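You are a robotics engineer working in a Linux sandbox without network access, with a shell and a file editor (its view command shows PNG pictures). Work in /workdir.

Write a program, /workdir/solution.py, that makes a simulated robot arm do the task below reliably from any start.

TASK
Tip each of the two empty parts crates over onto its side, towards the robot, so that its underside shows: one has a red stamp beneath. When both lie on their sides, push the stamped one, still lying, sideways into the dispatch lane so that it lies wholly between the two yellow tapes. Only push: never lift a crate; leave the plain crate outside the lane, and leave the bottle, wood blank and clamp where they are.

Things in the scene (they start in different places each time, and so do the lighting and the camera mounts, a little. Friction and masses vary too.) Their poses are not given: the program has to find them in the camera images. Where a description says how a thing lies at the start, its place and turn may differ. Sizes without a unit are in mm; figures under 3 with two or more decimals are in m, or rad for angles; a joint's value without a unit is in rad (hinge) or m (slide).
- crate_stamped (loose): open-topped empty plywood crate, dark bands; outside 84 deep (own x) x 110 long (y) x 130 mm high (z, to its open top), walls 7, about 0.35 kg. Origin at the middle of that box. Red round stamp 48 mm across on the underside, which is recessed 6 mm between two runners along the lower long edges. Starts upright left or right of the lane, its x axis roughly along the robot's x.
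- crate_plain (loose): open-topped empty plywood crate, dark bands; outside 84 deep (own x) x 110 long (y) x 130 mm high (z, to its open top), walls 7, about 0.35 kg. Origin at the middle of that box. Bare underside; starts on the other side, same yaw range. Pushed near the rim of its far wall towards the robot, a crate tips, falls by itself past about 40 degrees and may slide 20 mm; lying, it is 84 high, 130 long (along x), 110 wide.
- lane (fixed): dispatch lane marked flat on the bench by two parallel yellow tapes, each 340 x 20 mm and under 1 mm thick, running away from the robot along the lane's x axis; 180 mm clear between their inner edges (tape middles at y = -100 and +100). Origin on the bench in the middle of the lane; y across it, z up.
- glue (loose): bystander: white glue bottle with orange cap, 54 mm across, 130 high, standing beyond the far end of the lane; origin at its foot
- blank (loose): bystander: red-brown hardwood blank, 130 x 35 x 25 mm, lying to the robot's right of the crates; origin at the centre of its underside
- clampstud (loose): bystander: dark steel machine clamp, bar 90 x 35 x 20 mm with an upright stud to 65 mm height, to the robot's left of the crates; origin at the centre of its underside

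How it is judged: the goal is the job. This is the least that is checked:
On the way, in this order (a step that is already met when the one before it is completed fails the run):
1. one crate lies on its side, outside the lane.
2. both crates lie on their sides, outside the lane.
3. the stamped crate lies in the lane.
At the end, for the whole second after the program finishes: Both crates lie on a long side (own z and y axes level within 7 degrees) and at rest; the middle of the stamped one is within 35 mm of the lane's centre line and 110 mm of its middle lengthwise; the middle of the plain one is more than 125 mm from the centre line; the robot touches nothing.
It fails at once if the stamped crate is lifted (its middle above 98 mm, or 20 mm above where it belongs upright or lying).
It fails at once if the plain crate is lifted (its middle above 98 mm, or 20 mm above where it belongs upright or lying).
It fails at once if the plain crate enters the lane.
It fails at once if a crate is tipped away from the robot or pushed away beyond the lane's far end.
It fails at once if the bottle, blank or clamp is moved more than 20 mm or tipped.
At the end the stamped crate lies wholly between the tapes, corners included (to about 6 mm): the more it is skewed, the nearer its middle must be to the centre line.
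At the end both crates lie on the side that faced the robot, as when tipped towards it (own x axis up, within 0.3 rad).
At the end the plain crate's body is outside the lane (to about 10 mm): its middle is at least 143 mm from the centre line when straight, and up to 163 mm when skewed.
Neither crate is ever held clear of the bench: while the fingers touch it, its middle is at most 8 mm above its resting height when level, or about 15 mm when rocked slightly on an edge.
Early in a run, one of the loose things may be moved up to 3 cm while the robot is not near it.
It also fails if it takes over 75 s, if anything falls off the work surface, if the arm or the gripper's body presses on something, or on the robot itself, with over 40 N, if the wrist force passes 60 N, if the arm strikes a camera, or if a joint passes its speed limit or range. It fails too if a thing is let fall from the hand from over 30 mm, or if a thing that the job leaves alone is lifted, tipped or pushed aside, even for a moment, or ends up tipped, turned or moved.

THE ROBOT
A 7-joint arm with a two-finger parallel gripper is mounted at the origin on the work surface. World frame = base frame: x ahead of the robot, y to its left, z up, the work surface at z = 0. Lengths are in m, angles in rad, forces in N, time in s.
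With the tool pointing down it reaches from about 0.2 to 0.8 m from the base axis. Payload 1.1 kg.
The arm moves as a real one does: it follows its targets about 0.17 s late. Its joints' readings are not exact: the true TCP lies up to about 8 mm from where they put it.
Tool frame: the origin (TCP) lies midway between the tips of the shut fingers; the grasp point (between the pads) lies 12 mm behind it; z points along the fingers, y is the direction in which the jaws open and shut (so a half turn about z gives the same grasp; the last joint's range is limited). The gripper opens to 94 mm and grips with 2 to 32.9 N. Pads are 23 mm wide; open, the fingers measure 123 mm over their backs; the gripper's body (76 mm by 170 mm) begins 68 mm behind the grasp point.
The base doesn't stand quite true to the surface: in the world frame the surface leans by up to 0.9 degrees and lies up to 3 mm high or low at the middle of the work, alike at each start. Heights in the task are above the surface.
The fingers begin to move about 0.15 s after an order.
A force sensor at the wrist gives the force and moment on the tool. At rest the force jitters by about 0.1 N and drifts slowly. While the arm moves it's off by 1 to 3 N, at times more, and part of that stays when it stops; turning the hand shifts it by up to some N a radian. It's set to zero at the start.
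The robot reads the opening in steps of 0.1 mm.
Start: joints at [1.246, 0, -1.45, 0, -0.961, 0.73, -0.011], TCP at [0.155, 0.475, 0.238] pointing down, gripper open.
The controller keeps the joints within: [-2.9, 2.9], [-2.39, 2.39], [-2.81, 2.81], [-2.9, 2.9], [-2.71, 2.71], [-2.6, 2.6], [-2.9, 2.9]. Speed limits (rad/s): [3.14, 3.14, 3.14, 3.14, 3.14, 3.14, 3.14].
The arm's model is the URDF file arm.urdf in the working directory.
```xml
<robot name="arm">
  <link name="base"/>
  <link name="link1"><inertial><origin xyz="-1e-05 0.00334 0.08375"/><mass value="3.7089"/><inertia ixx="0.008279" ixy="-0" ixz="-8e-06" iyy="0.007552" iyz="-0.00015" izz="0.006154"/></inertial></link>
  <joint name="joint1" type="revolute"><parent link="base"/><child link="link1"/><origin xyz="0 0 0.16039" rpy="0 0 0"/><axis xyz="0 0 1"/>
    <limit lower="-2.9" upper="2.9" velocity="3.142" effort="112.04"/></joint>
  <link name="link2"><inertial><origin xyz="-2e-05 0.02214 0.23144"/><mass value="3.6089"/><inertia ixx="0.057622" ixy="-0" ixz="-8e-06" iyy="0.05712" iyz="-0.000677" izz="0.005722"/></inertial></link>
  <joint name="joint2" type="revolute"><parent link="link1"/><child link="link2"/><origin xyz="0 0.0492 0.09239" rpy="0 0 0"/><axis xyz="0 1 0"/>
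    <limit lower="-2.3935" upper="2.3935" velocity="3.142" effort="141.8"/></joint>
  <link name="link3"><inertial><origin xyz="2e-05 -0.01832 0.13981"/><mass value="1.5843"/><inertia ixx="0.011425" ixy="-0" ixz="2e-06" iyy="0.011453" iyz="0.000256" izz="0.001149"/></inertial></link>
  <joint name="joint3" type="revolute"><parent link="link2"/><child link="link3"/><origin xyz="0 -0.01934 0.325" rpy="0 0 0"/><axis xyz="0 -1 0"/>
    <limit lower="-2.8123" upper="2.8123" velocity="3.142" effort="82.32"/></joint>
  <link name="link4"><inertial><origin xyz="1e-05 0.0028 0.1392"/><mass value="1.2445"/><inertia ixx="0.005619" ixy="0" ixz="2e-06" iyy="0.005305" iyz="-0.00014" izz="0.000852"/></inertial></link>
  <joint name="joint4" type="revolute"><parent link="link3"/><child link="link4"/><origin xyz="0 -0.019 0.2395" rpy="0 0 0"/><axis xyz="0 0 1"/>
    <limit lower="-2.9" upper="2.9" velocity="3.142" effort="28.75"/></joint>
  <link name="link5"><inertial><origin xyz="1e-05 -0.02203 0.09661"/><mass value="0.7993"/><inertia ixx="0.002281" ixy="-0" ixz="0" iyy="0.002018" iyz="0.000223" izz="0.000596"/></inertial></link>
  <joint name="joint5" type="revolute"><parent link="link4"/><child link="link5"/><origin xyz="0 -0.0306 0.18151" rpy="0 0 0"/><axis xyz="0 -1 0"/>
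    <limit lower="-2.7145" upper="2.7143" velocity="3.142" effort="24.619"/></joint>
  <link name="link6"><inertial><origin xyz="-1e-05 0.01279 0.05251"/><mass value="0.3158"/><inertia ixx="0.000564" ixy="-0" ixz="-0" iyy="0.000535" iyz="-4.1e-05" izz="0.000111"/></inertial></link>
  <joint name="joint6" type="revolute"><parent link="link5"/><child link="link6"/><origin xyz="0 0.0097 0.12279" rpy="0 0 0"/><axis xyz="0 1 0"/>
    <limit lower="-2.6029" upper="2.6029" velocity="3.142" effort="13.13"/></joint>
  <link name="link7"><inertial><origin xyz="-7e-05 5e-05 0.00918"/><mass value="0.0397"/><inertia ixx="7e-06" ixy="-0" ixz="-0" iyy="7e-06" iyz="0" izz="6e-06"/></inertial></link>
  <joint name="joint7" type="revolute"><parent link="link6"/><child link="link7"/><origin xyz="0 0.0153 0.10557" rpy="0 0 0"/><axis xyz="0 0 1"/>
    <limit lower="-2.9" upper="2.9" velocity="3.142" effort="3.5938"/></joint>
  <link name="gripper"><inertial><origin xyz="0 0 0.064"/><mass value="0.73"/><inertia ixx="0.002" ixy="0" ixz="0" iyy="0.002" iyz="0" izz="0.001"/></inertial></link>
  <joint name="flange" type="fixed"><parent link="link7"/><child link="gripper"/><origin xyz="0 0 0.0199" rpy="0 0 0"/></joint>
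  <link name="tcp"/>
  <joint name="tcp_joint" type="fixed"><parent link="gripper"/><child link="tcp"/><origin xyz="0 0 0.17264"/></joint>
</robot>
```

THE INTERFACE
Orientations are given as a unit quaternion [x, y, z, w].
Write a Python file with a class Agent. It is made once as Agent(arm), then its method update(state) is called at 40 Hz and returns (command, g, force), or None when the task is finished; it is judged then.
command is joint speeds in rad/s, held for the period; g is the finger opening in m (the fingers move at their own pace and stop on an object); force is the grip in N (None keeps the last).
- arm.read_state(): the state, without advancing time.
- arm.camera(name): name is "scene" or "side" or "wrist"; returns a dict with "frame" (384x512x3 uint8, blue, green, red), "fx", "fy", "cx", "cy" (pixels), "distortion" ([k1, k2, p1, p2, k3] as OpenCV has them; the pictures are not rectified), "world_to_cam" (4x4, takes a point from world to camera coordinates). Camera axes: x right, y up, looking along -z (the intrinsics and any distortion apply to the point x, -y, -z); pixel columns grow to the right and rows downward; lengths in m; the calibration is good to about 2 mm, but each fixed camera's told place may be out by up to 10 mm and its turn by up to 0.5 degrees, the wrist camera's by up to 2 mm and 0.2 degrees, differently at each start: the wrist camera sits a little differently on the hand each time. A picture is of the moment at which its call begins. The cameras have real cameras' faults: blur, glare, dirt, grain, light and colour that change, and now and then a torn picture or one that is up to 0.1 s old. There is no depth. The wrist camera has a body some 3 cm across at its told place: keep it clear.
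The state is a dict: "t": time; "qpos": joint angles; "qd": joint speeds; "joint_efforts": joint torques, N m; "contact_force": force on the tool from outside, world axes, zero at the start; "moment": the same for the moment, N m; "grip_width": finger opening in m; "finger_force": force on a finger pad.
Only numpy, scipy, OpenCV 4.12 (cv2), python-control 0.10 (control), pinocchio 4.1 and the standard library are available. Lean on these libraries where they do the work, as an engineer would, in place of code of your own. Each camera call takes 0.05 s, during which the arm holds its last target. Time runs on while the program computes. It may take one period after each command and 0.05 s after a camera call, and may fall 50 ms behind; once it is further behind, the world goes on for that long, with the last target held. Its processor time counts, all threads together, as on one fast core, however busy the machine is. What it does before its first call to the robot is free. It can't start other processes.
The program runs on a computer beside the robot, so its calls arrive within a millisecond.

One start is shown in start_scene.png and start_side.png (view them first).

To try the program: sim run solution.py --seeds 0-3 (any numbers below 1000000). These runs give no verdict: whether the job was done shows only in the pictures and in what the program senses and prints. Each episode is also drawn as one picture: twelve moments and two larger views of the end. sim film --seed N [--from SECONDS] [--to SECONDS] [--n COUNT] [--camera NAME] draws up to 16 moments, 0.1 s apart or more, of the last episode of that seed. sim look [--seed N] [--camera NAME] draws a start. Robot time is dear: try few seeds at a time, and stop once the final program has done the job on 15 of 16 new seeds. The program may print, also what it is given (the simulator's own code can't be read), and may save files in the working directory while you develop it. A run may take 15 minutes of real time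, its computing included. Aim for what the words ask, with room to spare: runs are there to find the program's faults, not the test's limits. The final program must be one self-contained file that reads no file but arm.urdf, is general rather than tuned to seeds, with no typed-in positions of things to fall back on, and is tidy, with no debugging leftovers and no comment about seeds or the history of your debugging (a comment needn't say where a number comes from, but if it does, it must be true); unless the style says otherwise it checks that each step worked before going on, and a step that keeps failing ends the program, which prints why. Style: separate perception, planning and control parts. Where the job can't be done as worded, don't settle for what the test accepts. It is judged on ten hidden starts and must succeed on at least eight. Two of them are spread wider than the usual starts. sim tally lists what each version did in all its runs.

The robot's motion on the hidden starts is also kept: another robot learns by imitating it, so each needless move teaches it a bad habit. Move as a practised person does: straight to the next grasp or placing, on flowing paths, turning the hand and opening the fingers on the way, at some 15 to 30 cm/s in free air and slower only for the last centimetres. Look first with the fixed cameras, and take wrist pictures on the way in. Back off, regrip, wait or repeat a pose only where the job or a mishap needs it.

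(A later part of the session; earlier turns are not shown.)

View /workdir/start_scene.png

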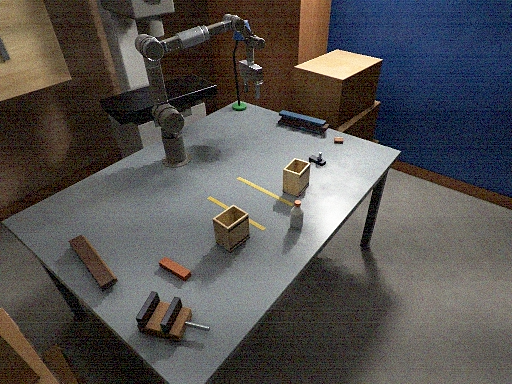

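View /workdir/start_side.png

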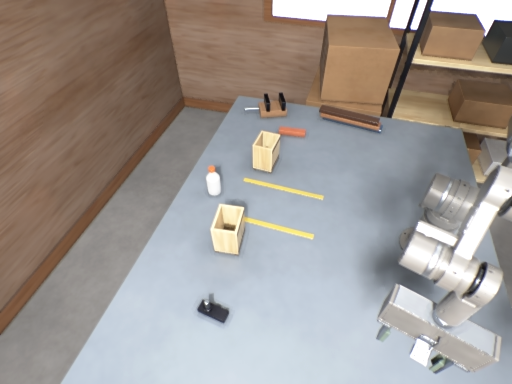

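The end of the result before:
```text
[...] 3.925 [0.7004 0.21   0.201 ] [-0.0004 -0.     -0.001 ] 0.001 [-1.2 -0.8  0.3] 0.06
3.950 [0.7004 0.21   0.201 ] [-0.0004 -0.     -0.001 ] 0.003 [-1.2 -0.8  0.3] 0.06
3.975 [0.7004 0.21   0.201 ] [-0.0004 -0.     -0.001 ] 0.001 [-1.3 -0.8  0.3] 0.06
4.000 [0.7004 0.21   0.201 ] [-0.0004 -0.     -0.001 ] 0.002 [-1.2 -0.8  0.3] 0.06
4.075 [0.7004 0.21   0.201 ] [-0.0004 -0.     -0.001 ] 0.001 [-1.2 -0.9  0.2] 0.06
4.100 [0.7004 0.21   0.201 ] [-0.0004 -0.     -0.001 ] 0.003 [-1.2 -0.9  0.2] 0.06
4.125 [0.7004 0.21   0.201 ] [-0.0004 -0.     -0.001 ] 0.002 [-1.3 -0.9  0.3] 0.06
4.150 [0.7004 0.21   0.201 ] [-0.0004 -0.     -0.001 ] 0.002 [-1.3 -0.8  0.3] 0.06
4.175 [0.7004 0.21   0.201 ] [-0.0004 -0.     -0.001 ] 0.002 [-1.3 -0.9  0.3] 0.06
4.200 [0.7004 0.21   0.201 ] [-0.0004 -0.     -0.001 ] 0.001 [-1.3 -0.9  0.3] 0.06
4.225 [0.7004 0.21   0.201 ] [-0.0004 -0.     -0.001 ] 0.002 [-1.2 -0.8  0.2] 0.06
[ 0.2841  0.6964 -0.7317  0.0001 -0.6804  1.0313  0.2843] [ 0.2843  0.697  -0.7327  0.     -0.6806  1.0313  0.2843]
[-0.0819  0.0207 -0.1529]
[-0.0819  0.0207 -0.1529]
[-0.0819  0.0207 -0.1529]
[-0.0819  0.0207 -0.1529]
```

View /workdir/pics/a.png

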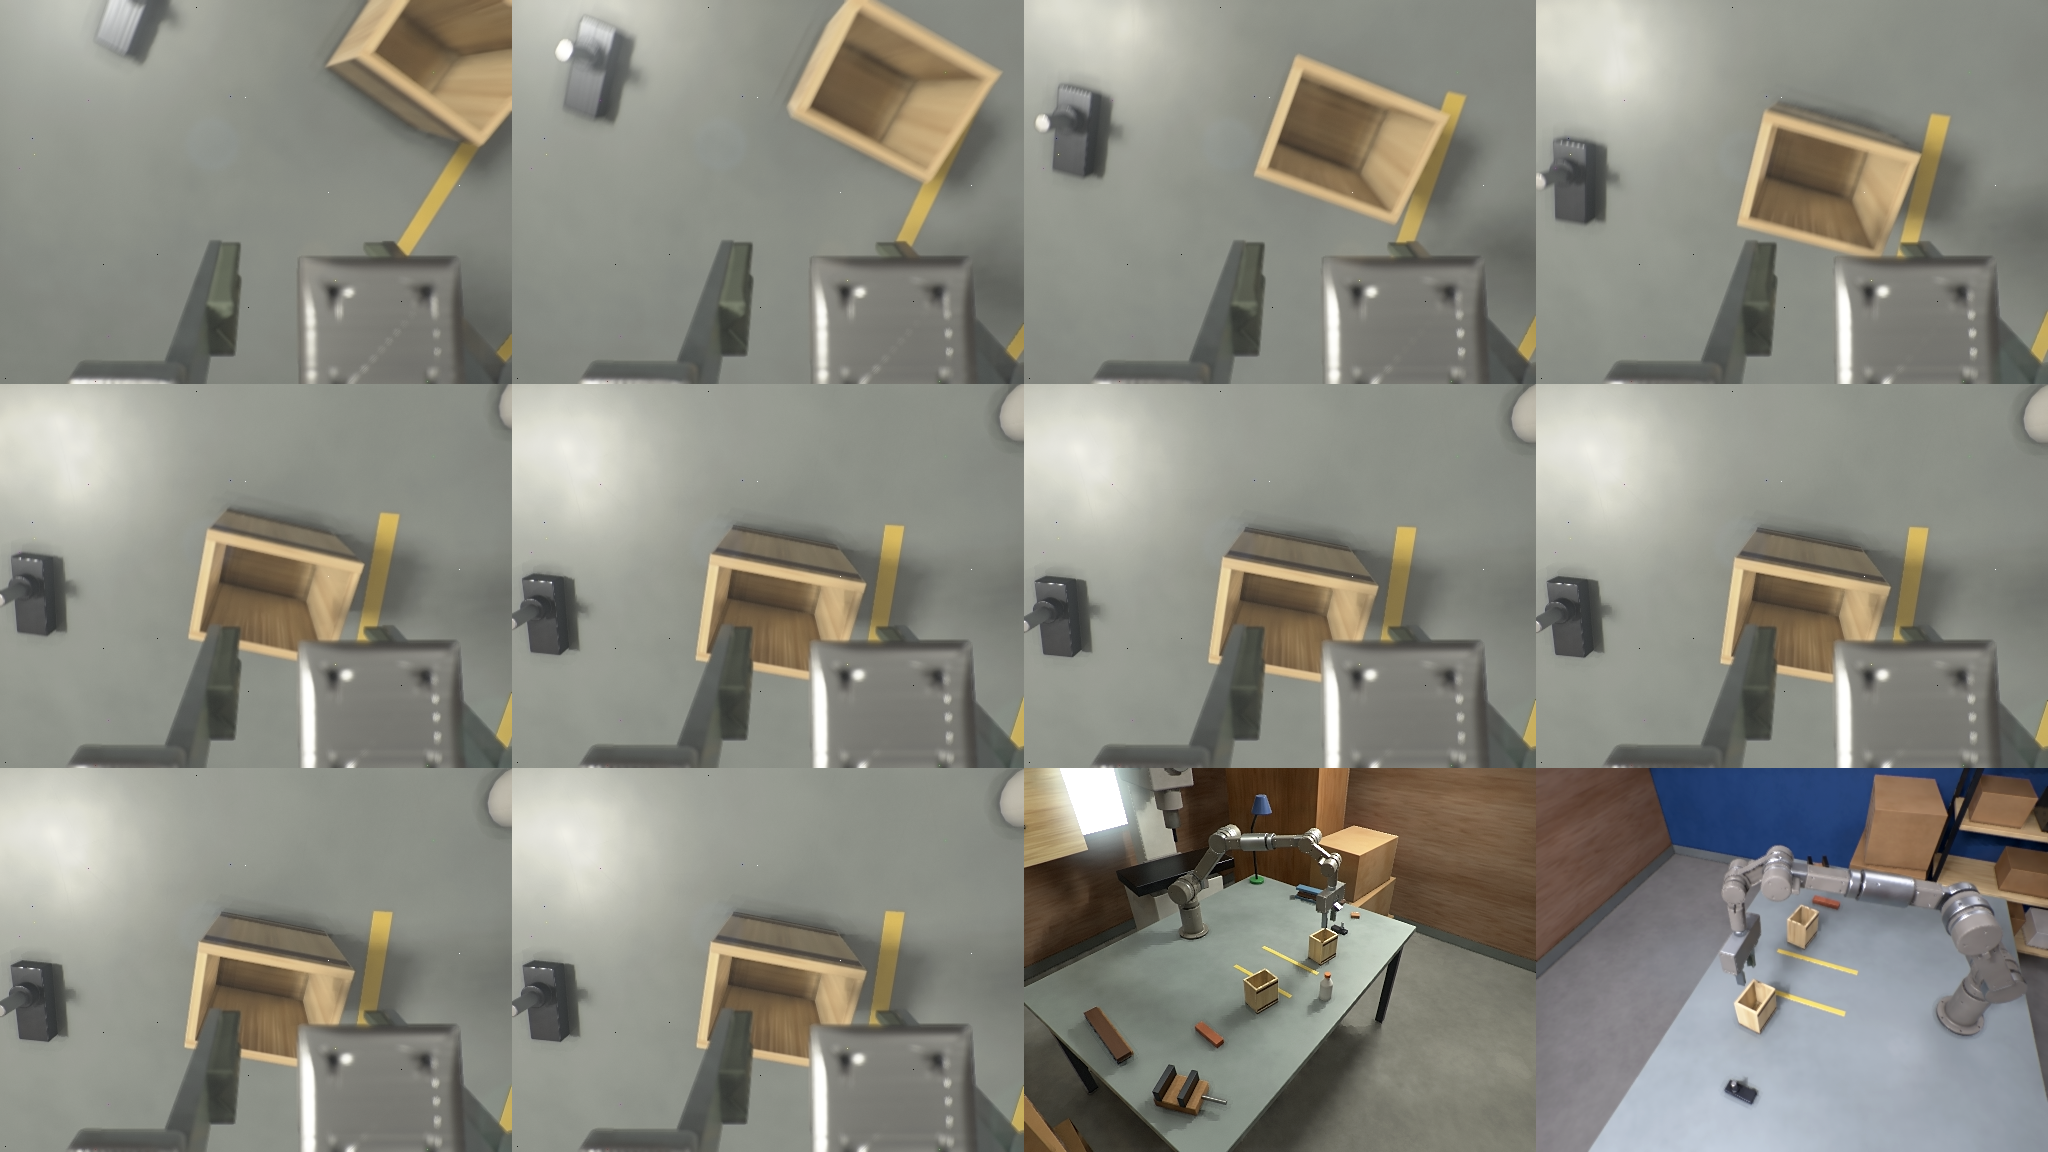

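```bash
cd /workdir; cat > dev/col.py <<'E'
import pickle,glob,cv2,numpy as np
fs=sorted(glob.glob('data/cap_*'))
ims=[]
for f in fs:
    d=pickle.load(open(f,'rb'))
    ims+= [d['scene'][0]['frame'][120:280,180:360], d['side'][0]['frame'][120:320-40,160:340]]
log,pics=pickle.load(open('data/probe.pkl','rb'))
ims.append(cv2.resize(pics[-11][2]['frame'][:300,175:],(180,160)))
rows=[]
for im in ims:
    f=cv2.GaussianBlur(im.astype('f4'),(0,0),.7)
    ref=np.median((f/f.sum(2,keepdims=True).clip(1)).reshape(-1,3),0)*3
    g=f/ref;b,gr,r=g[...,0],g[...,1],g[...,2];s=g.sum(2)+30
    warm=(np.minimum(r,gr)-b)/s; red=(r-gr)/s
    cm=lambda x:cv2.applyColorMap(np.clip(x*255,0,255).astype('u1'),cv2.COLORMAP_TURBO)
    hue=(r-gr)/np.maximum(r-b,10)*((r-b)/s>.05)
    rows.append(cv2.resize(np.vstack([im,cm(warm/.25),cm(red/.2),cm(hue)]),None,fx=1.25,fy=1.25))
cv2.imwrite('pics/a.png',np.hstack(rows))
E
python3 dev/col.py
```

View /workdir/pics/a.png

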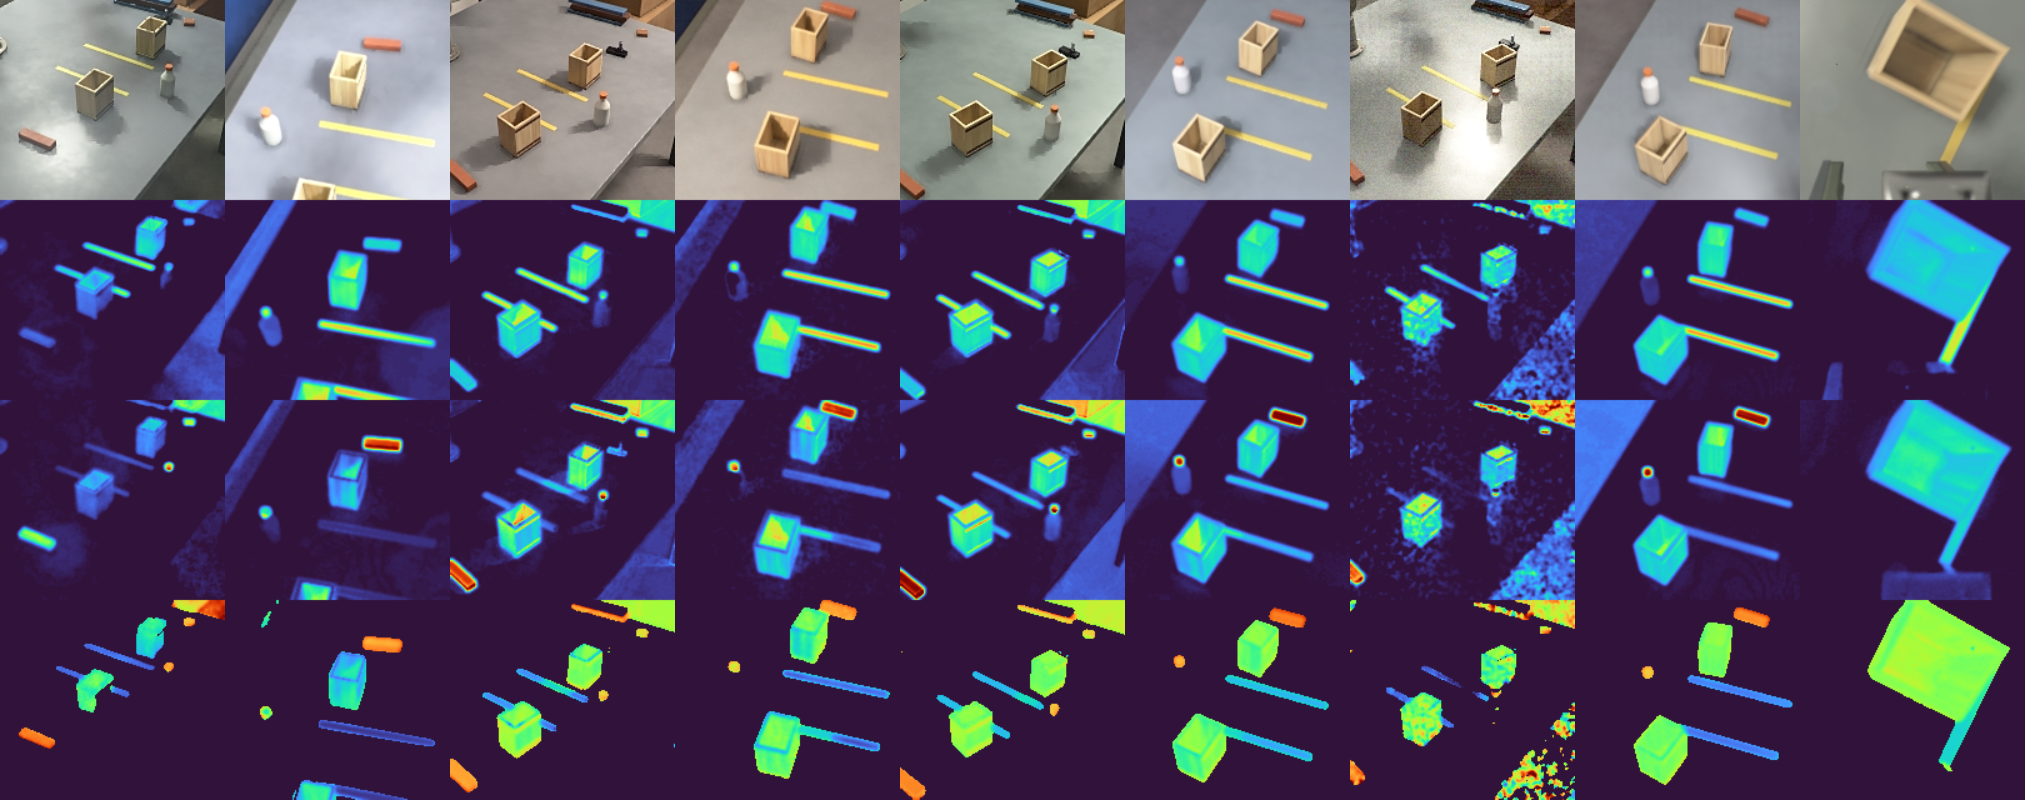

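```bash
cd /workdir; cat > solution.py <<'E'
"""Tip two crates towards the robot, then push the stamped one into the dispatch lane.

Perception  fits the outlines of the crates and the tapes to the pictures and reads the stamp.
Planning    chooses the next step from what is known and lays out the hand's route for it.
Control     runs along a route at a smooth pace and turns hand poses into joint speeds.
Agent       joins the three: it looks while the hand moves and checks every step.

A thing's pose is (x, y, z, yaw) of the middle of its footprint. A hand pose is
(x, y, z, heading, tilt) of the TCP: the heading points to the side that carries the wrist
camera, and a positive tilt swings the fingertips to that side.
"""
from dataclasses import dataclass, field
from itertools import product

import cv2
import numpy as np
import pinocchio as pin
from scipy.interpolate import BSpline

cv2.setNumThreads(1)

PERIOD = 0.025
PICTURE_TIME = 0.05
FIXED_CAMERAS = ("scene", "side")

CRATE_DEPTH, CRATE_LENGTH, CRATE_HEIGHT = 0.084, 0.110, 0.130
STAMP_RADIUS, STAMP_RECESS = 0.024, 0.006
TAPE_LENGTH, TAPE_WIDTH, LANE_HALF_WIDTH = 0.340, 0.020, 0.090
FINGER_HALF_WIDTH, FINGER_THICKNESS = 0.0115, 0.0145
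OPENING = 0.060  # two fingertips this far apart keep a pushed crate square to the hand


class JobFailed(Exception):
    """A step cannot be done; the message says why."""


# ---------------------------------------------------------------- geometry

def box(centre, size):
    """The eight corners of an axis-aligned box."""
    return np.array(centre) + np.array(list(product((-0.5, 0.5), repeat=3))) * size


def place(pose, points):
    """Points given in the frame of a pose, in the frame that the pose is given in."""
    return np.asarray(points) @ pin.rpy.rpyToMatrix(0.0, 0.0, pose[3]).T + pose[:3]


def compose(frame, pose):
    return np.r_[place(frame, pose[:3]), frame[3] + pose[3]]


def relative(frame, pose):
    """The pose as seen from the frame: the inverse of compose."""
    return np.r_[(pose[:3] - frame[:3]) @ pin.rpy.rpyToMatrix(0.0, 0.0, frame[3]), pose[3] - frame[3]]


# A shape is a list of boxes.
UPRIGHT = [box((0, 0, CRATE_HEIGHT / 2), (CRATE_DEPTH, CRATE_LENGTH, CRATE_HEIGHT))]
LYING = [box((0, 0, CRATE_DEPTH / 2), (CRATE_HEIGHT, CRATE_LENGTH, CRATE_DEPTH))]
TAPES = [box((0, side * (LANE_HALF_WIDTH + TAPE_WIDTH / 2), 0), (TAPE_LENGTH, TAPE_WIDTH, 0))
         for side in (-1, 1)]
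FINGERS = [box((0, side * (OPENING + FINGER_THICKNESS) / 2, -0.04), (0.028, 0.024, 0.085))
           for side in (-1, 1)]
GRIPPER_BODY = box((0, 0, -0.125), (0.076, 0.170, 0.090))


# ---------------------------------------------------------------- perception

SEARCH_AREA = ((0.20, 0.92), (-0.70, 0.70))  # x and y ranges of the bench ahead of the robot
MAP_STEP = 0.005
LINK_RADIUS = 0.055
CAMERA_BRACKET = ((280, 238), (475, 384))  # what the wrist camera's mount hides, in pixels


@dataclass
class Fit:
    pose: np.ndarray
    seen: float      # share of the outline that is in plain view
    support: float   # share of that which lies on an edge in the picture
    spread: np.ndarray  # how far the pose is uncertain

    @property
    def good(self):
        return self.seen > 0.3 and self.support > 0.6 and max(self.spread[:2]) < 0.006


class View:
    """One rectified picture, its colours taken relative to the bench's, with the robot masked."""

    _rectifiers = {}

    def __init__(self, name, shot, joints, tool):
        self.name = name
        self.on_hand = name not in FIXED_CAMERAS
        matrix = np.array([[shot["fx"], 0, shot["cx"]], [0, shot["fy"], shot["cy"]], [0, 0, 1]])
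        self.focal = shot["fx"]
        self.projection = matrix @ np.diag([1, -1, -1]) @ shot["world_to_cam"][:3]
        self.eye = np.linalg.inv(shot["world_to_cam"])[:3, 3]
        self.size = shot["frame"].shape[1::-1]
        if name not in self._rectifiers:
            self._rectifiers[name] = cv2.initUndistortRectifyMap(
                matrix, np.asarray(shot["distortion"]), None, matrix, self.size, cv2.CV_16SC2)
        frame = cv2.remap(shot["frame"], *self._rectifiers[name], cv2.INTER_LINEAR,
                          borderMode=cv2.BORDER_REPLICATE)
        frame = cv2.GaussianBlur(frame.astype(np.float32), (5, 5), 0.8)
        self.clear = self._robot_free(joints, tool)
        self.colour = cv2.transform(frame, np.diag(1 / self._bench_tint(frame)))
        blue, green, red = cv2.split(self.colour)
        self.brightness = blue + green + red + 30
        self.yellow = np.minimum(red, green) - blue
        self.redness = (red - green) / self.brightness
        # 1 on plywood and on tape, 0 on the grey bench
        self.warm = np.clip((self.yellow / self.brightness - 0.01) / 0.05, 0, 1)

    def project(self, points):
        h = points @ self.projection[:, :3].T + self.projection[:, 3]
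        return h[..., :2] / np.maximum(h[..., 2:], 0.005)

    def scale(self, point):
        """Pixels per metre at a point."""
        return self.focal / np.linalg.norm(point - self.eye)

    @staticmethod
    def sample(image, pixels):
        """Image values at an array of pixel positions; zero outside the picture."""
        grid = pixels.reshape(-1, pixels.shape[-2], 2).astype(np.float32)
        values = cv2.remap(image, grid, None, cv2.INTER_LINEAR)
        return values.reshape(pixels.shape[:-1] + image.shape[2:])

    def free_of(self, things, margin):
        """Mask that is 1 away from the given (shape, pose) pairs."""
        mask = np.ones_like(self.clear)
        for shape, pose in things:
            for corners in shape:
                self._blank(mask, place(pose, corners), 2 * margin * self.scale(pose[:3]))
        return mask

    def _blank(self, mask, points, border):
        hull = cv2.convexHull(np.clip(self.project(points), -5000, 5000).astype(np.int32))
        cv2.fillConvexPoly(mask, hull, 0)
        cv2.polylines(mask, [hull], True, 0, max(1, round(border)))

    def _robot_free(self, joints, tool):
        mask = np.zeros(self.size[::-1], np.float32)
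        mask[4:-4, 4:-4] = 1
        for corners in FINGERS if self.on_hand else FINGERS + [GRIPPER_BODY]:
            self._blank(mask, corners @ tool.rotation.T + tool.translation, 6 if self.on_hand else 3)
        if self.on_hand:
            cv2.rectangle(mask, *CAMERA_BRACKET, 0, cv2.FILLED)
        else:
            for link in np.stack([joints[:-1], joints[1:]], axis=1):
                self._blank(mask, link, 2 * LINK_RADIUS * self.scale(link.mean(axis=0)))
        return mask

    def _bench_tint(self, frame):
        pixels = self.project(bench_grid(0.0, 0.015)).reshape(-1, 2)
        colours = self.sample(frame, pixels)[self.sample(self.clear, pixels) > 0.99] + 1
        if len(colours) < 20:
            return np.ones(3)
        tints = colours / colours.mean(axis=1, keepdims=True)
        tints = tints[np.argsort(tints[:, 2] - tints[:, 0])]
        return np.median(tints[:len(tints) * 2 // 3], axis=0)


def bench_grid(height, step=MAP_STEP):
    """Points over the search area at one height, indexed [y, x]."""
    x, y = np.meshgrid(*(np.arange(low, high, step) for low, high in SEARCH_AREA))
    return np.dstack([x, y, np.full_like(x, height)])


def outline(view, shape, pose, spacing):
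    """Points along a shape's silhouette, in its own frame, and their outward normals in the picture."""
    points, normals = [], []
    for corners in shape:
        pixels = view.project(place(pose, corners))
        hull = cv2.convexHull(pixels.astype(np.float32), returnPoints=False).ravel()
        for a, b in zip(hull, np.roll(hull, -1)):
            along = pixels[b] - pixels[a]
            length = np.linalg.norm(along)
            if length < 3:
                continue
            count = max(1, round(min(length / 2, np.linalg.norm(corners[b] - corners[a]) / spacing)))
            shares = (np.arange(count)[:, None] + 1) / (count + 1)
            points.append(corners[a] + shares * (corners[b] - corners[a]))
            normals.append(np.tile([along[1] / length, -along[0] / length], (count, 1)))
    return np.vstack(points), np.vstack(normals)


def search(view, shape, guess, reach, turn, free):
    """The pose near a guess whose outline best parts warm colour inside from grey outside."""
    step = 0.0075
    offsets = step * np.arange(-round(reach / step), round(reach / step) + 1)
    shifts = np.array(list(product(offsets, offsets, [0.0])))
    probe = max(2.0, 0.8 * step * view.scale(guess[:3]))
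    inside, outside = (view.warm - 0.5) * view.clear, (view.warm - 0.5) * view.clear * free
    best_score, best_pose = -np.inf, guess
    for yaw in np.linspace(-turn, turn, 2 * round(turn / 0.1) + 1):
        pose = guess + [0, 0, 0, yaw]
        points, normals = outline(view, shape, pose, 0.012)
        pixels = view.project(place(pose, points) + shifts[:, None])
        scores = (view.sample(inside, pixels - probe * normals)
                  - view.sample(outside, pixels + probe * normals)).mean(axis=1)
        if scores.max() > best_score:
            best_score, best_pose = scores.max(), pose + np.r_[shifts[scores.argmax()], 0]
    return best_pose


def edge_offsets(view, pixels, normals, span, sharp):
    """Distance along each normal to the strongest edge within the span, and whether there is one.

    A plain search follows the fall from warm to grey. A sharp one also uses brightness,
    which the cameras resolve more finely than colour.
    """
    steps = np.arange(-span - 2, span + 3)
    line = pixels[:, None] + steps[None, :, None] * normals[:, None]
    yellow = view.sample(view.yellow, line)
    brightness = view.sample(view.brightness, line)
    fall = yellow[:, :-2] - yellow[:, 2:]
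    strength = fall + 0.5 * np.abs(brightness[:, :-2] - brightness[:, 2:]) if sharp else fall
    rows, peak = np.arange(len(pixels)), strength[:, 1:-1].argmax(axis=1) + 1
    before, top, after = (strength[rows, peak + k] for k in (-1, 0, 1))
    fraction = 0.5 * (before - after) / np.minimum(before - 2 * top + after, -1e-6)
    found = (top >= np.maximum(before, after)) & (fall[rows, peak] > 0.006 * brightness[rows, peak + 1])
    return steps[peak + 1] + np.clip(fraction, -0.5, 0.5), found


def fit_shape(view, shape, guess, reach, turn, clutter):
    """Fit a shape's outline to a picture, ignoring where it borders on the clutter.

    Only the wrist camera is near enough to tell the height as well.
    """
    free = view.free_of(clutter, 0.006)
    pose = search(view, shape, guess, reach, turn, free)
    anchor = pose.copy()
    leeway = np.array([0.03, 0.03, 0.01 if view.on_hand else 1e-5, 0.2])
    nudges = 1e-4 * np.eye(4)
    rounds = ((12, False), (7, False), (4, True), (3, True)) if view.on_hand else ((3, False),) * 3
    for span, sharp in rounds:
        points, normals = outline(view, shape, pose, 0.005)
        pixels = view.project(place(pose, points))
        usable = view.sample(view.clear, pixels) * view.sample(free, pixels + 3 * normals) > 0.99
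        offsets, found = edge_offsets(view, pixels, normals, span, sharp)
        jacobian = np.column_stack([((view.project(place(pose + nudge, points)) - pixels) * normals).sum(axis=1)
                                    for nudge in nudges]) / 1e-4
        change = np.zeros(4)
        for tolerance in (span, span / 2, span / 4, span / 4):
            weights = (usable & found) / (1 + ((offsets - jacobian @ change) / tolerance) ** 2) ** 2 / 4
            information = jacobian.T @ (weights[:, None] * jacobian) + np.diag(leeway ** -2)
            change = np.linalg.solve(information, jacobian.T @ (weights * offsets) + (anchor - pose) / leeway ** 2)
        pose = pose + change
    on_edge = usable & found & (np.abs(offsets - jacobian @ change) < (2.0 if view.on_hand else 1.3))
    return Fit(pose, usable.mean(), on_edge.sum() / max(usable.sum(), 1),
               np.sqrt(np.diag(np.linalg.inv(information))))


def find_crates(views):
    """Poses of the two upright crates: where all cameras see plywood well above the bench."""
    grid = bench_grid(0.0)
    solid = np.mean([np.prod([view.sample(view.warm, view.project(grid + [0, 0, z])) for view in views], axis=0)
                     for z in CRATE_HEIGHT * np.array([0.15, 0.5, 0.85])], axis=0)
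    solid = cv2.blur(solid, (round(CRATE_DEPTH / MAP_STEP), round(CRATE_LENGTH / MAP_STEP)))
    crates = []
    for _ in range(4):
        spot = grid.reshape(-1, 3)[solid.argmax()]
        solid[np.linalg.norm(grid - spot, axis=2) < 1.3 * CRATE_LENGTH] = 0
        fits = [fit_shape(view, UPRIGHT, np.r_[spot, 0], 0.03, 0.5, []) for view in views]
        poses = [fit.pose for fit in fits if fit.good]
        if poses:
            crates.append(np.mean(poses, axis=0))
        if len(crates) == 2:
            break
    return crates


def find_lane(views, crates):
    """The lane's pose as each camera sees it, from a pair of stripes between the crates."""
    grid = bench_grid(0.0)
    clutter = [(UPRIGHT, pose) for pose in crates]
    stripes = np.mean([view.sample((view.warm - 0.2) * view.clear * view.free_of(clutter, 0.01), view.project(grid))
                       for view in views], axis=0)
    between = np.linalg.norm(grid - np.mean(crates, axis=0)[:3], axis=2) < 0.75 * TAPE_LENGTH
    half = round(0.65 * TAPE_LENGTH / MAP_STEP)
    best_score, guess = -np.inf, None
    for yaw in np.arange(-0.5, 0.51, 0.05):
        pattern = np.zeros((2 * half + 1, 2 * half + 1), np.float32)
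        for corners in TAPES:
            cells = place(np.array([0, 0, 0, yaw]), corners)[:, :2] / MAP_STEP + half
            cv2.fillConvexPoly(pattern, cv2.convexHull(np.round(cells).astype(np.int32)), 1)
        scores = np.where(between, cv2.filter2D(stripes, -1, pattern / pattern.sum(), borderType=cv2.BORDER_CONSTANT), -1)
        if scores.max() > best_score:
            best_score, guess = scores.max(), np.r_[grid.reshape(-1, 3)[scores.argmax()], yaw]
    fits = {view.name: fit_shape(view, TAPES, guess, 0.025, 0, clutter) for view in views}
    return {name: fit.pose for name, fit in fits.items() if fit.good}


def stamp_contrast(view, pose):
    """How much redder the middle of a lying crate's underside is than its margins; None if hidden."""
    centre = np.array([CRATE_HEIGHT / 2 - STAMP_RECESS, 0, CRATE_DEPTH / 2])
    sight = relative(pose, np.r_[view.eye, 0])[:3] - centre
    if sight[0] < 0.25 * np.linalg.norm(sight):
        return None
    across = np.linspace(-1, 1, 5)
    patch = np.array(list(product([0], across, across)))
    middle = view.project(place(pose, centre + 0.5 * STAMP_RADIUS * patch))
    margins = view.project(place(pose, np.vstack([centre + [0, side * 0.043, 0] + patch * [0, 0.005, 0.025]
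                                                  for side in (-1, 1)])))
    if view.sample(view.clear, np.vstack([middle, margins])).mean() < 0.9:
        return None
    return float(view.sample(view.redness, middle).mean() - np.median(view.sample(view.redness, margins)))
E
cat > dev/t1.py <<'E'
import pickle,glob,cv2,numpy as np,sys,time
sys.path.insert(0,'.'); from solution import *
np.set_printoptions(precision=4,suppress=True,linewidth=200)
m=pin.buildModelFromUrdf('arm.urdf');D=m.createData();F=m.getFrameId('tcp')
def mk(n,c,q):
    pin.framesForwardKinematics(m,D,q); return View(n,c,np.array([x.translation for x in D.oMi]),D.oMf[F].copy())
def draw(v,things,k=1):
    im=(v.colour*(.6+.4*v.clear[...,None])).clip(0,255).astype('u1'); im=cv2.resize(im,None,fx=k,fy=k)
    for s,p in things:
        for x in v.project(place(p,outline(v,s,p,.006)[0])): cv2.circle(im,tuple(np.round((x+.5)*k-.5).astype(int).tolist()),1,(255,0,0),-1)
    return im
if __name__=='__main__':
  for f in sorted(glob.glob('data/cap_*')):
    d=pickle.load(open(f,'rb'));t=time.process_time()
    vs=[mk(n,d[n][0],d['st']['qpos']) for n in FIXED_CAMERAS];t1=time.process_time()
    cr=find_crates(vs);t2=time.process_time();ln=find_lane(vs,cr);print(f,t1-t,t2-t1,time.process_time()-t2,ln)
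    for c in cr:
        for v in vs: print('  ',v.name,fit_shape(v,UPRIGHT,c,.03,.1,[]))
    for v in vs: print('  L',fit_shape(v,TAPES,list(ln.values())[0],.025,0,[(UPRIGHT,c) for c in cr]))
    if 'cap_2' in f: C,L=max(cr,key=lambda c:c[1]),ln['side']
  log,pics=pickle.load(open('data/probe.pkl','rb'));ims=[]
  for t,n,c,st in pics[3:-4]:
    t0=time.process_time();v=mk(n,c,st['qpos']);a=fit_shape(v,UPRIGHT,C,.045,.1,[(TAPES,L)]);t1=time.process_time();b=fit_shape(v,TAPES,L,.015,0,[(UPRIGHT,a.pose)])
    print(round(t,2),a,round(t1-t0,3));print('      ',b,round(time.process_time()-t1,3));ims.append(draw(v,[(UPRIGHT,a.pose),(TAPES,b.pose)]))
  cv2.imwrite('pics/a.png',np.vstack([np.hstack(ims[i:i+4]) for i in(0,4)]))
E
OMP_NUM_THREADS=1 python3 dev/t1.py
```

View /workdir/pics/a.png

```text
data/cap_0_975.pkl 0.04161386300000003 0.03782209599999997 0.06801994600000005 {'side': array([0.4959, 0.172 , 0.    , 0.0402])}
   scene Fit(pose=array([0.5891, 0.3841, 0.    , 0.0963]), seen=np.float64(1.0), support=np.float64(0.9230769230769231), spread=array([0.0031, 0.0046, 0.    , 0.0635]))
   side Fit(pose=array([0.5856, 0.3797, 0.    , 0.0472]), seen=np.float64(1.0), support=np.float64(0.7380952380952381), spread=array([0.0011, 0.0015, 0.    , 0.029 ]))
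   scene Fit(pose=array([ 0.6197, -0.0483, -0.    ,  0.0187]), seen=np.float64(1.0), support=np.float64(0.7068965517241379), spread=array([0.003 , 0.0032, 0.    , 0.0847]))
   side Fit(pose=array([ 0.6153, -0.0564, -0.    , -0.005 ]), seen=np.float64(1.0), support=np.float64(1.0), spread=array([0.0013, 0.0029, 0.    , 0.0327]))
  L Fit(pose=array([0.5026, 0.168 , 0.    , 0.0622]), seen=np.float64(0.72), support=np.float64(1.0), spread=array([0.0063, 0.0026, 0.    , 0.0225]))
  L Fit(pose=array([0.4959, 0.172 , 0.    , 0.0402]), seen=np.float64(0.8317307692307693), support=np.float64(1.0), spread=array([0.0026, 0.0008, 0.    , 0.008 ]))
data/cap_1_848.pkl 0.02856296700000005 0.039121466999999965 0.07404780099999997 {'scene': array([ 0.519 ,  0.0031, -0.    ,  0.019 ]), 'side': array([ 0.5207,  0.0106,  0.    , -0.0089])}
   scene Fit(pose=array([ 0.6336, -0.2131, -0.    , -0.1208]), seen=np.float64(1.0), support=np.float64(0.8484848484848485), spread=array([0.0022, 0.0023, 0.    , 0.0699]))
   side Fit(pose=array([ 0.6418, -0.2239, -0.    , -0.1319]), seen=np.float64(1.0), support=np.float64(0.9206349206349206), spread=array([0.0017, 0.0031, 0.    , 0.045 ]))
   scene Fit(pose=array([ 0.6028,  0.2126, -0.    ,  0.0484]), seen=np.float64(1.0), support=np.float64(0.9814814814814815), spread=array([0.0031, 0.0048, 0.    , 0.064 ]))
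   side Fit(pose=array([ 0.6077,  0.2192, -0.    ,  0.0231]), seen=np.float64(1.0), support=np.float64(0.8421052631578947), spread=array([0.0012, 0.0022, 0.    , 0.0322]))
  L Fit(pose=array([ 0.5189,  0.0031, -0.    ,  0.0193]), seen=np.float64(0.7443609022556391), support=np.float64(1.0), spread=array([0.0053, 0.0018, 0.    , 0.016 ]))
  L Fit(pose=array([ 0.5207,  0.0106,  0.    , -0.0088]), seen=np.float64(0.8181818181818182), support=np.float64(1.0), spread=array([0.0037, 0.001 , 0.    , 0.0103]))
data/cap_2_732.pkl 0.01119321800000006 0.04110182699999987 0.06791065600000001 {'scene': array([ 0.5446,  0.024 ,  0.    , -0.0332]), 'side': array([ 0.5659,  0.0197,  0.    , -0.0534])}
   scene Fit(pose=array([ 0.6329, -0.1825, -0.    , -0.2112]), seen=np.float64(1.0), support=np.float64(0.828125), spread=array([0.0023, 0.0026, 0.    , 0.0747]))
   side Fit(pose=array([ 0.6544, -0.1926, -0.    , -0.2177]), seen=np.float64(1.0), support=np.float64(0.8095238095238095), spread=array([0.0019, 0.0033, 0.    , 0.0552]))
   scene Fit(pose=array([ 0.6644,  0.2407, -0.    , -0.1592]), seen=np.float64(1.0), support=np.float64(0.9464285714285714), spread=array([0.0027, 0.005 , 0.    , 0.0803]))
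   side Fit(pose=array([ 0.6852,  0.2326, -0.    , -0.1812]), seen=np.float64(1.0), support=np.float64(0.7662337662337663), spread=array([0.0015, 0.0018, 0.    , 0.0466]))
  L Fit(pose=array([ 0.5447,  0.024 ,  0.    , -0.0331]), seen=np.float64(0.7238805970149254), support=np.float64(1.0), spread=array([0.0045, 0.0017, 0.    , 0.0146]))
  L Fit(pose=array([ 0.5658,  0.0197,  0.    , -0.0534]), seen=np.float64(0.8469945355191257), support=np.float64(1.0), spread=array([0.0037, 0.0009, 0.    , 0.0093]))
data/cap_3_85.pkl 0.010788695999999875 0.03694994400000007 0.062075244999999946 {'scene': array([ 0.5059,  0.0151,  0.    , -0.0408]), 'side': array([ 0.5162,  0.008 , -0.    , -0.0485])}
   scene Fit(pose=array([ 0.643 ,  0.2337, -0.    , -0.1725]), seen=np.float64(1.0), support=np.float64(0.7407407407407407), spread=array([0.0032, 0.0048, 0.    , 0.0989]))
   side Fit(pose=array([ 0.6448,  0.2253, -0.    , -0.1915]), seen=np.float64(1.0), support=np.float64(0.8571428571428571), spread=array([0.0016, 0.0021, 0.    , 0.0487]))
   scene Fit(pose=array([ 0.6039, -0.1806, -0.    ,  0.07  ]), seen=np.float64(1.0), support=np.float64(0.7096774193548387), spread=array([0.003 , 0.0029, 0.    , 0.0755]))
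   side Fit(pose=array([ 0.6165, -0.193 , -0.    ,  0.0851]), seen=np.float64(1.0), support=np.float64(0.967741935483871), spread=array([0.0019, 0.0042, 0.    , 0.0382]))
  L Fit(pose=array([ 0.5063,  0.015 ,  0.    , -0.0405]), seen=np.float64(0.7086614173228346), support=np.float64(1.0), spread=array([0.0054, 0.002 , 0.    , 0.0168]))
  L Fit(pose=array([ 0.5162,  0.008 , -0.    , -0.0485]), seen=np.float64(0.8342245989304813), support=np.float64(1.0), spread=array([0.0035, 0.0009, 0.    , 0.0097]))
1.98 Fit(pose=array([ 0.6774,  0.2104,  0.0009, -0.1918]), seen=np.float64(0.27692307692307694), support=np.float64(0.8333333333333334), spread=array([0.0024, 0.0059, 0.0098, 0.0167])) 0.018
       Fit(pose=array([ 0.5509,  0.0121,  0.0011, -0.0539]), seen=np.float64(0.16319444444444445), support=np.float64(1.0), spread=array([0.03  , 0.0058, 0.0079, 0.0105])) 0.004
2.2 Fit(pose=array([ 0.6771,  0.2196, -0.0102, -0.1964]), seen=np.float64(0.4307692307692308), support=np.float64(0.7678571428571429), spread=array([0.0006, 0.0008, 0.0023, 0.0171])) 0.018
       Fit(pose=array([ 0.5658,  0.0108,  0.    , -0.0547]), seen=np.float64(0.15625), support=np.float64(1.0), spread=array([0.03  , 0.0052, 0.0078, 0.0112])) 0.004
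2.42 Fit(pose=array([ 0.6713,  0.2231,  0.0004, -0.1827]), seen=np.float64(0.8090909090909091), support=np.float64(0.8651685393258427), spread=array([0.0003, 0.0005, 0.0011, 0.0089])) 0.011
       Fit(pose=array([ 0.5583,  0.0113, -0.0004, -0.0534]), seen=np.float64(0.07291666666666667), support=np.float64(1.0), spread=array([0.03  , 0.0051, 0.0088, 0.0324])) 0.004
2.65 Fit(pose=array([ 0.6729,  0.2244, -0.0045, -0.1887]), seen=np.float64(0.79), support=np.float64(1.0), spread=array([0.0002, 0.0003, 0.0012, 0.0063])) 0.011
       Fit(pose=array([ 0.5733,  0.0111,  0.0001, -0.0524]), seen=np.float64(0.15625), support=np.float64(0.7333333333333333), spread=array([0.03  , 0.005 , 0.0092, 0.0088])) 0.005
2.88 Fit(pose=array([ 0.6626,  0.2267,  0.0011, -0.1899]), seen=np.float64(0.6517857142857143), support=np.float64(0.6164383561643836), spread=array([0.0007, 0.0007, 0.0082, 0.0109])) 0.012
       Fit(pose=array([ 0.5508,  0.0123, -0.0001, -0.0507]), seen=np.float64(0.13194444444444445), support=np.float64(0.9736842105263158), spread=array([0.0014, 0.0043, 0.0086, 0.0115])) 0.006
3.1 Fit(pose=array([ 0.6502,  0.2289,  0.0011, -0.1912]), seen=np.float64(0.6341463414634146), support=np.float64(0.44871794871794873), spread=array([0.0016, 0.0013, 0.0091, 0.0131])) 0.01
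       Fit(pose=array([ 0.551 ,  0.012 , -0.0008, -0.0499]), seen=np.float64(0.1423611111111111), support=np.float64(1.0), spread=array([0.0017, 0.0035, 0.0078, 0.0132])) 0.004
3.33 Fit(pose=array([ 0.641 ,  0.2308,  0.0003, -0.1924]), seen=np.float64(0.6356589147286822), support=np.float64(0.3902439024390244), spread=array([0.0022, 0.0017, 0.009 , 0.0148])) 0.011
       Fit(pose=array([ 0.5511,  0.0119, -0.0012, -0.0496]), seen=np.float64(0.14583333333333334), support=np.float64(1.0), spread=array([0.002 , 0.0032, 0.0078, 0.013 ])) 0.004
3.55 Fit(pose=array([ 0.6407,  0.2354,  0.0002, -0.1927]), seen=np.float64(0.6384615384615384), support=np.float64(0.3253012048192771), spread=array([0.0025, 0.002 , 0.0099, 0.0153])) 0.011
       Fit(pose=array([ 0.5511,  0.012 , -0.0011, -0.0499]), seen=np.float64(0.1423611111111111), support=np.float64(1.0), spread=array([0.0021, 0.0033, 0.0078, 0.0135])) 0.005
3.77 Fit(pose=array([ 0.6407,  0.2366,  0.0003, -0.1929]), seen=np.float64(0.6461538461538462), support=np.float64(0.32142857142857145), spread=array([0.0025, 0.002 , 0.0098, 0.0153])) 0.011
       Fit(pose=array([ 0.5511,  0.0119, -0.0013, -0.0495]), seen=np.float64(0.1388888888888889), support=np.float64(1.0), spread=array([0.0021, 0.0034, 0.0079, 0.0141])) 0.004
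```

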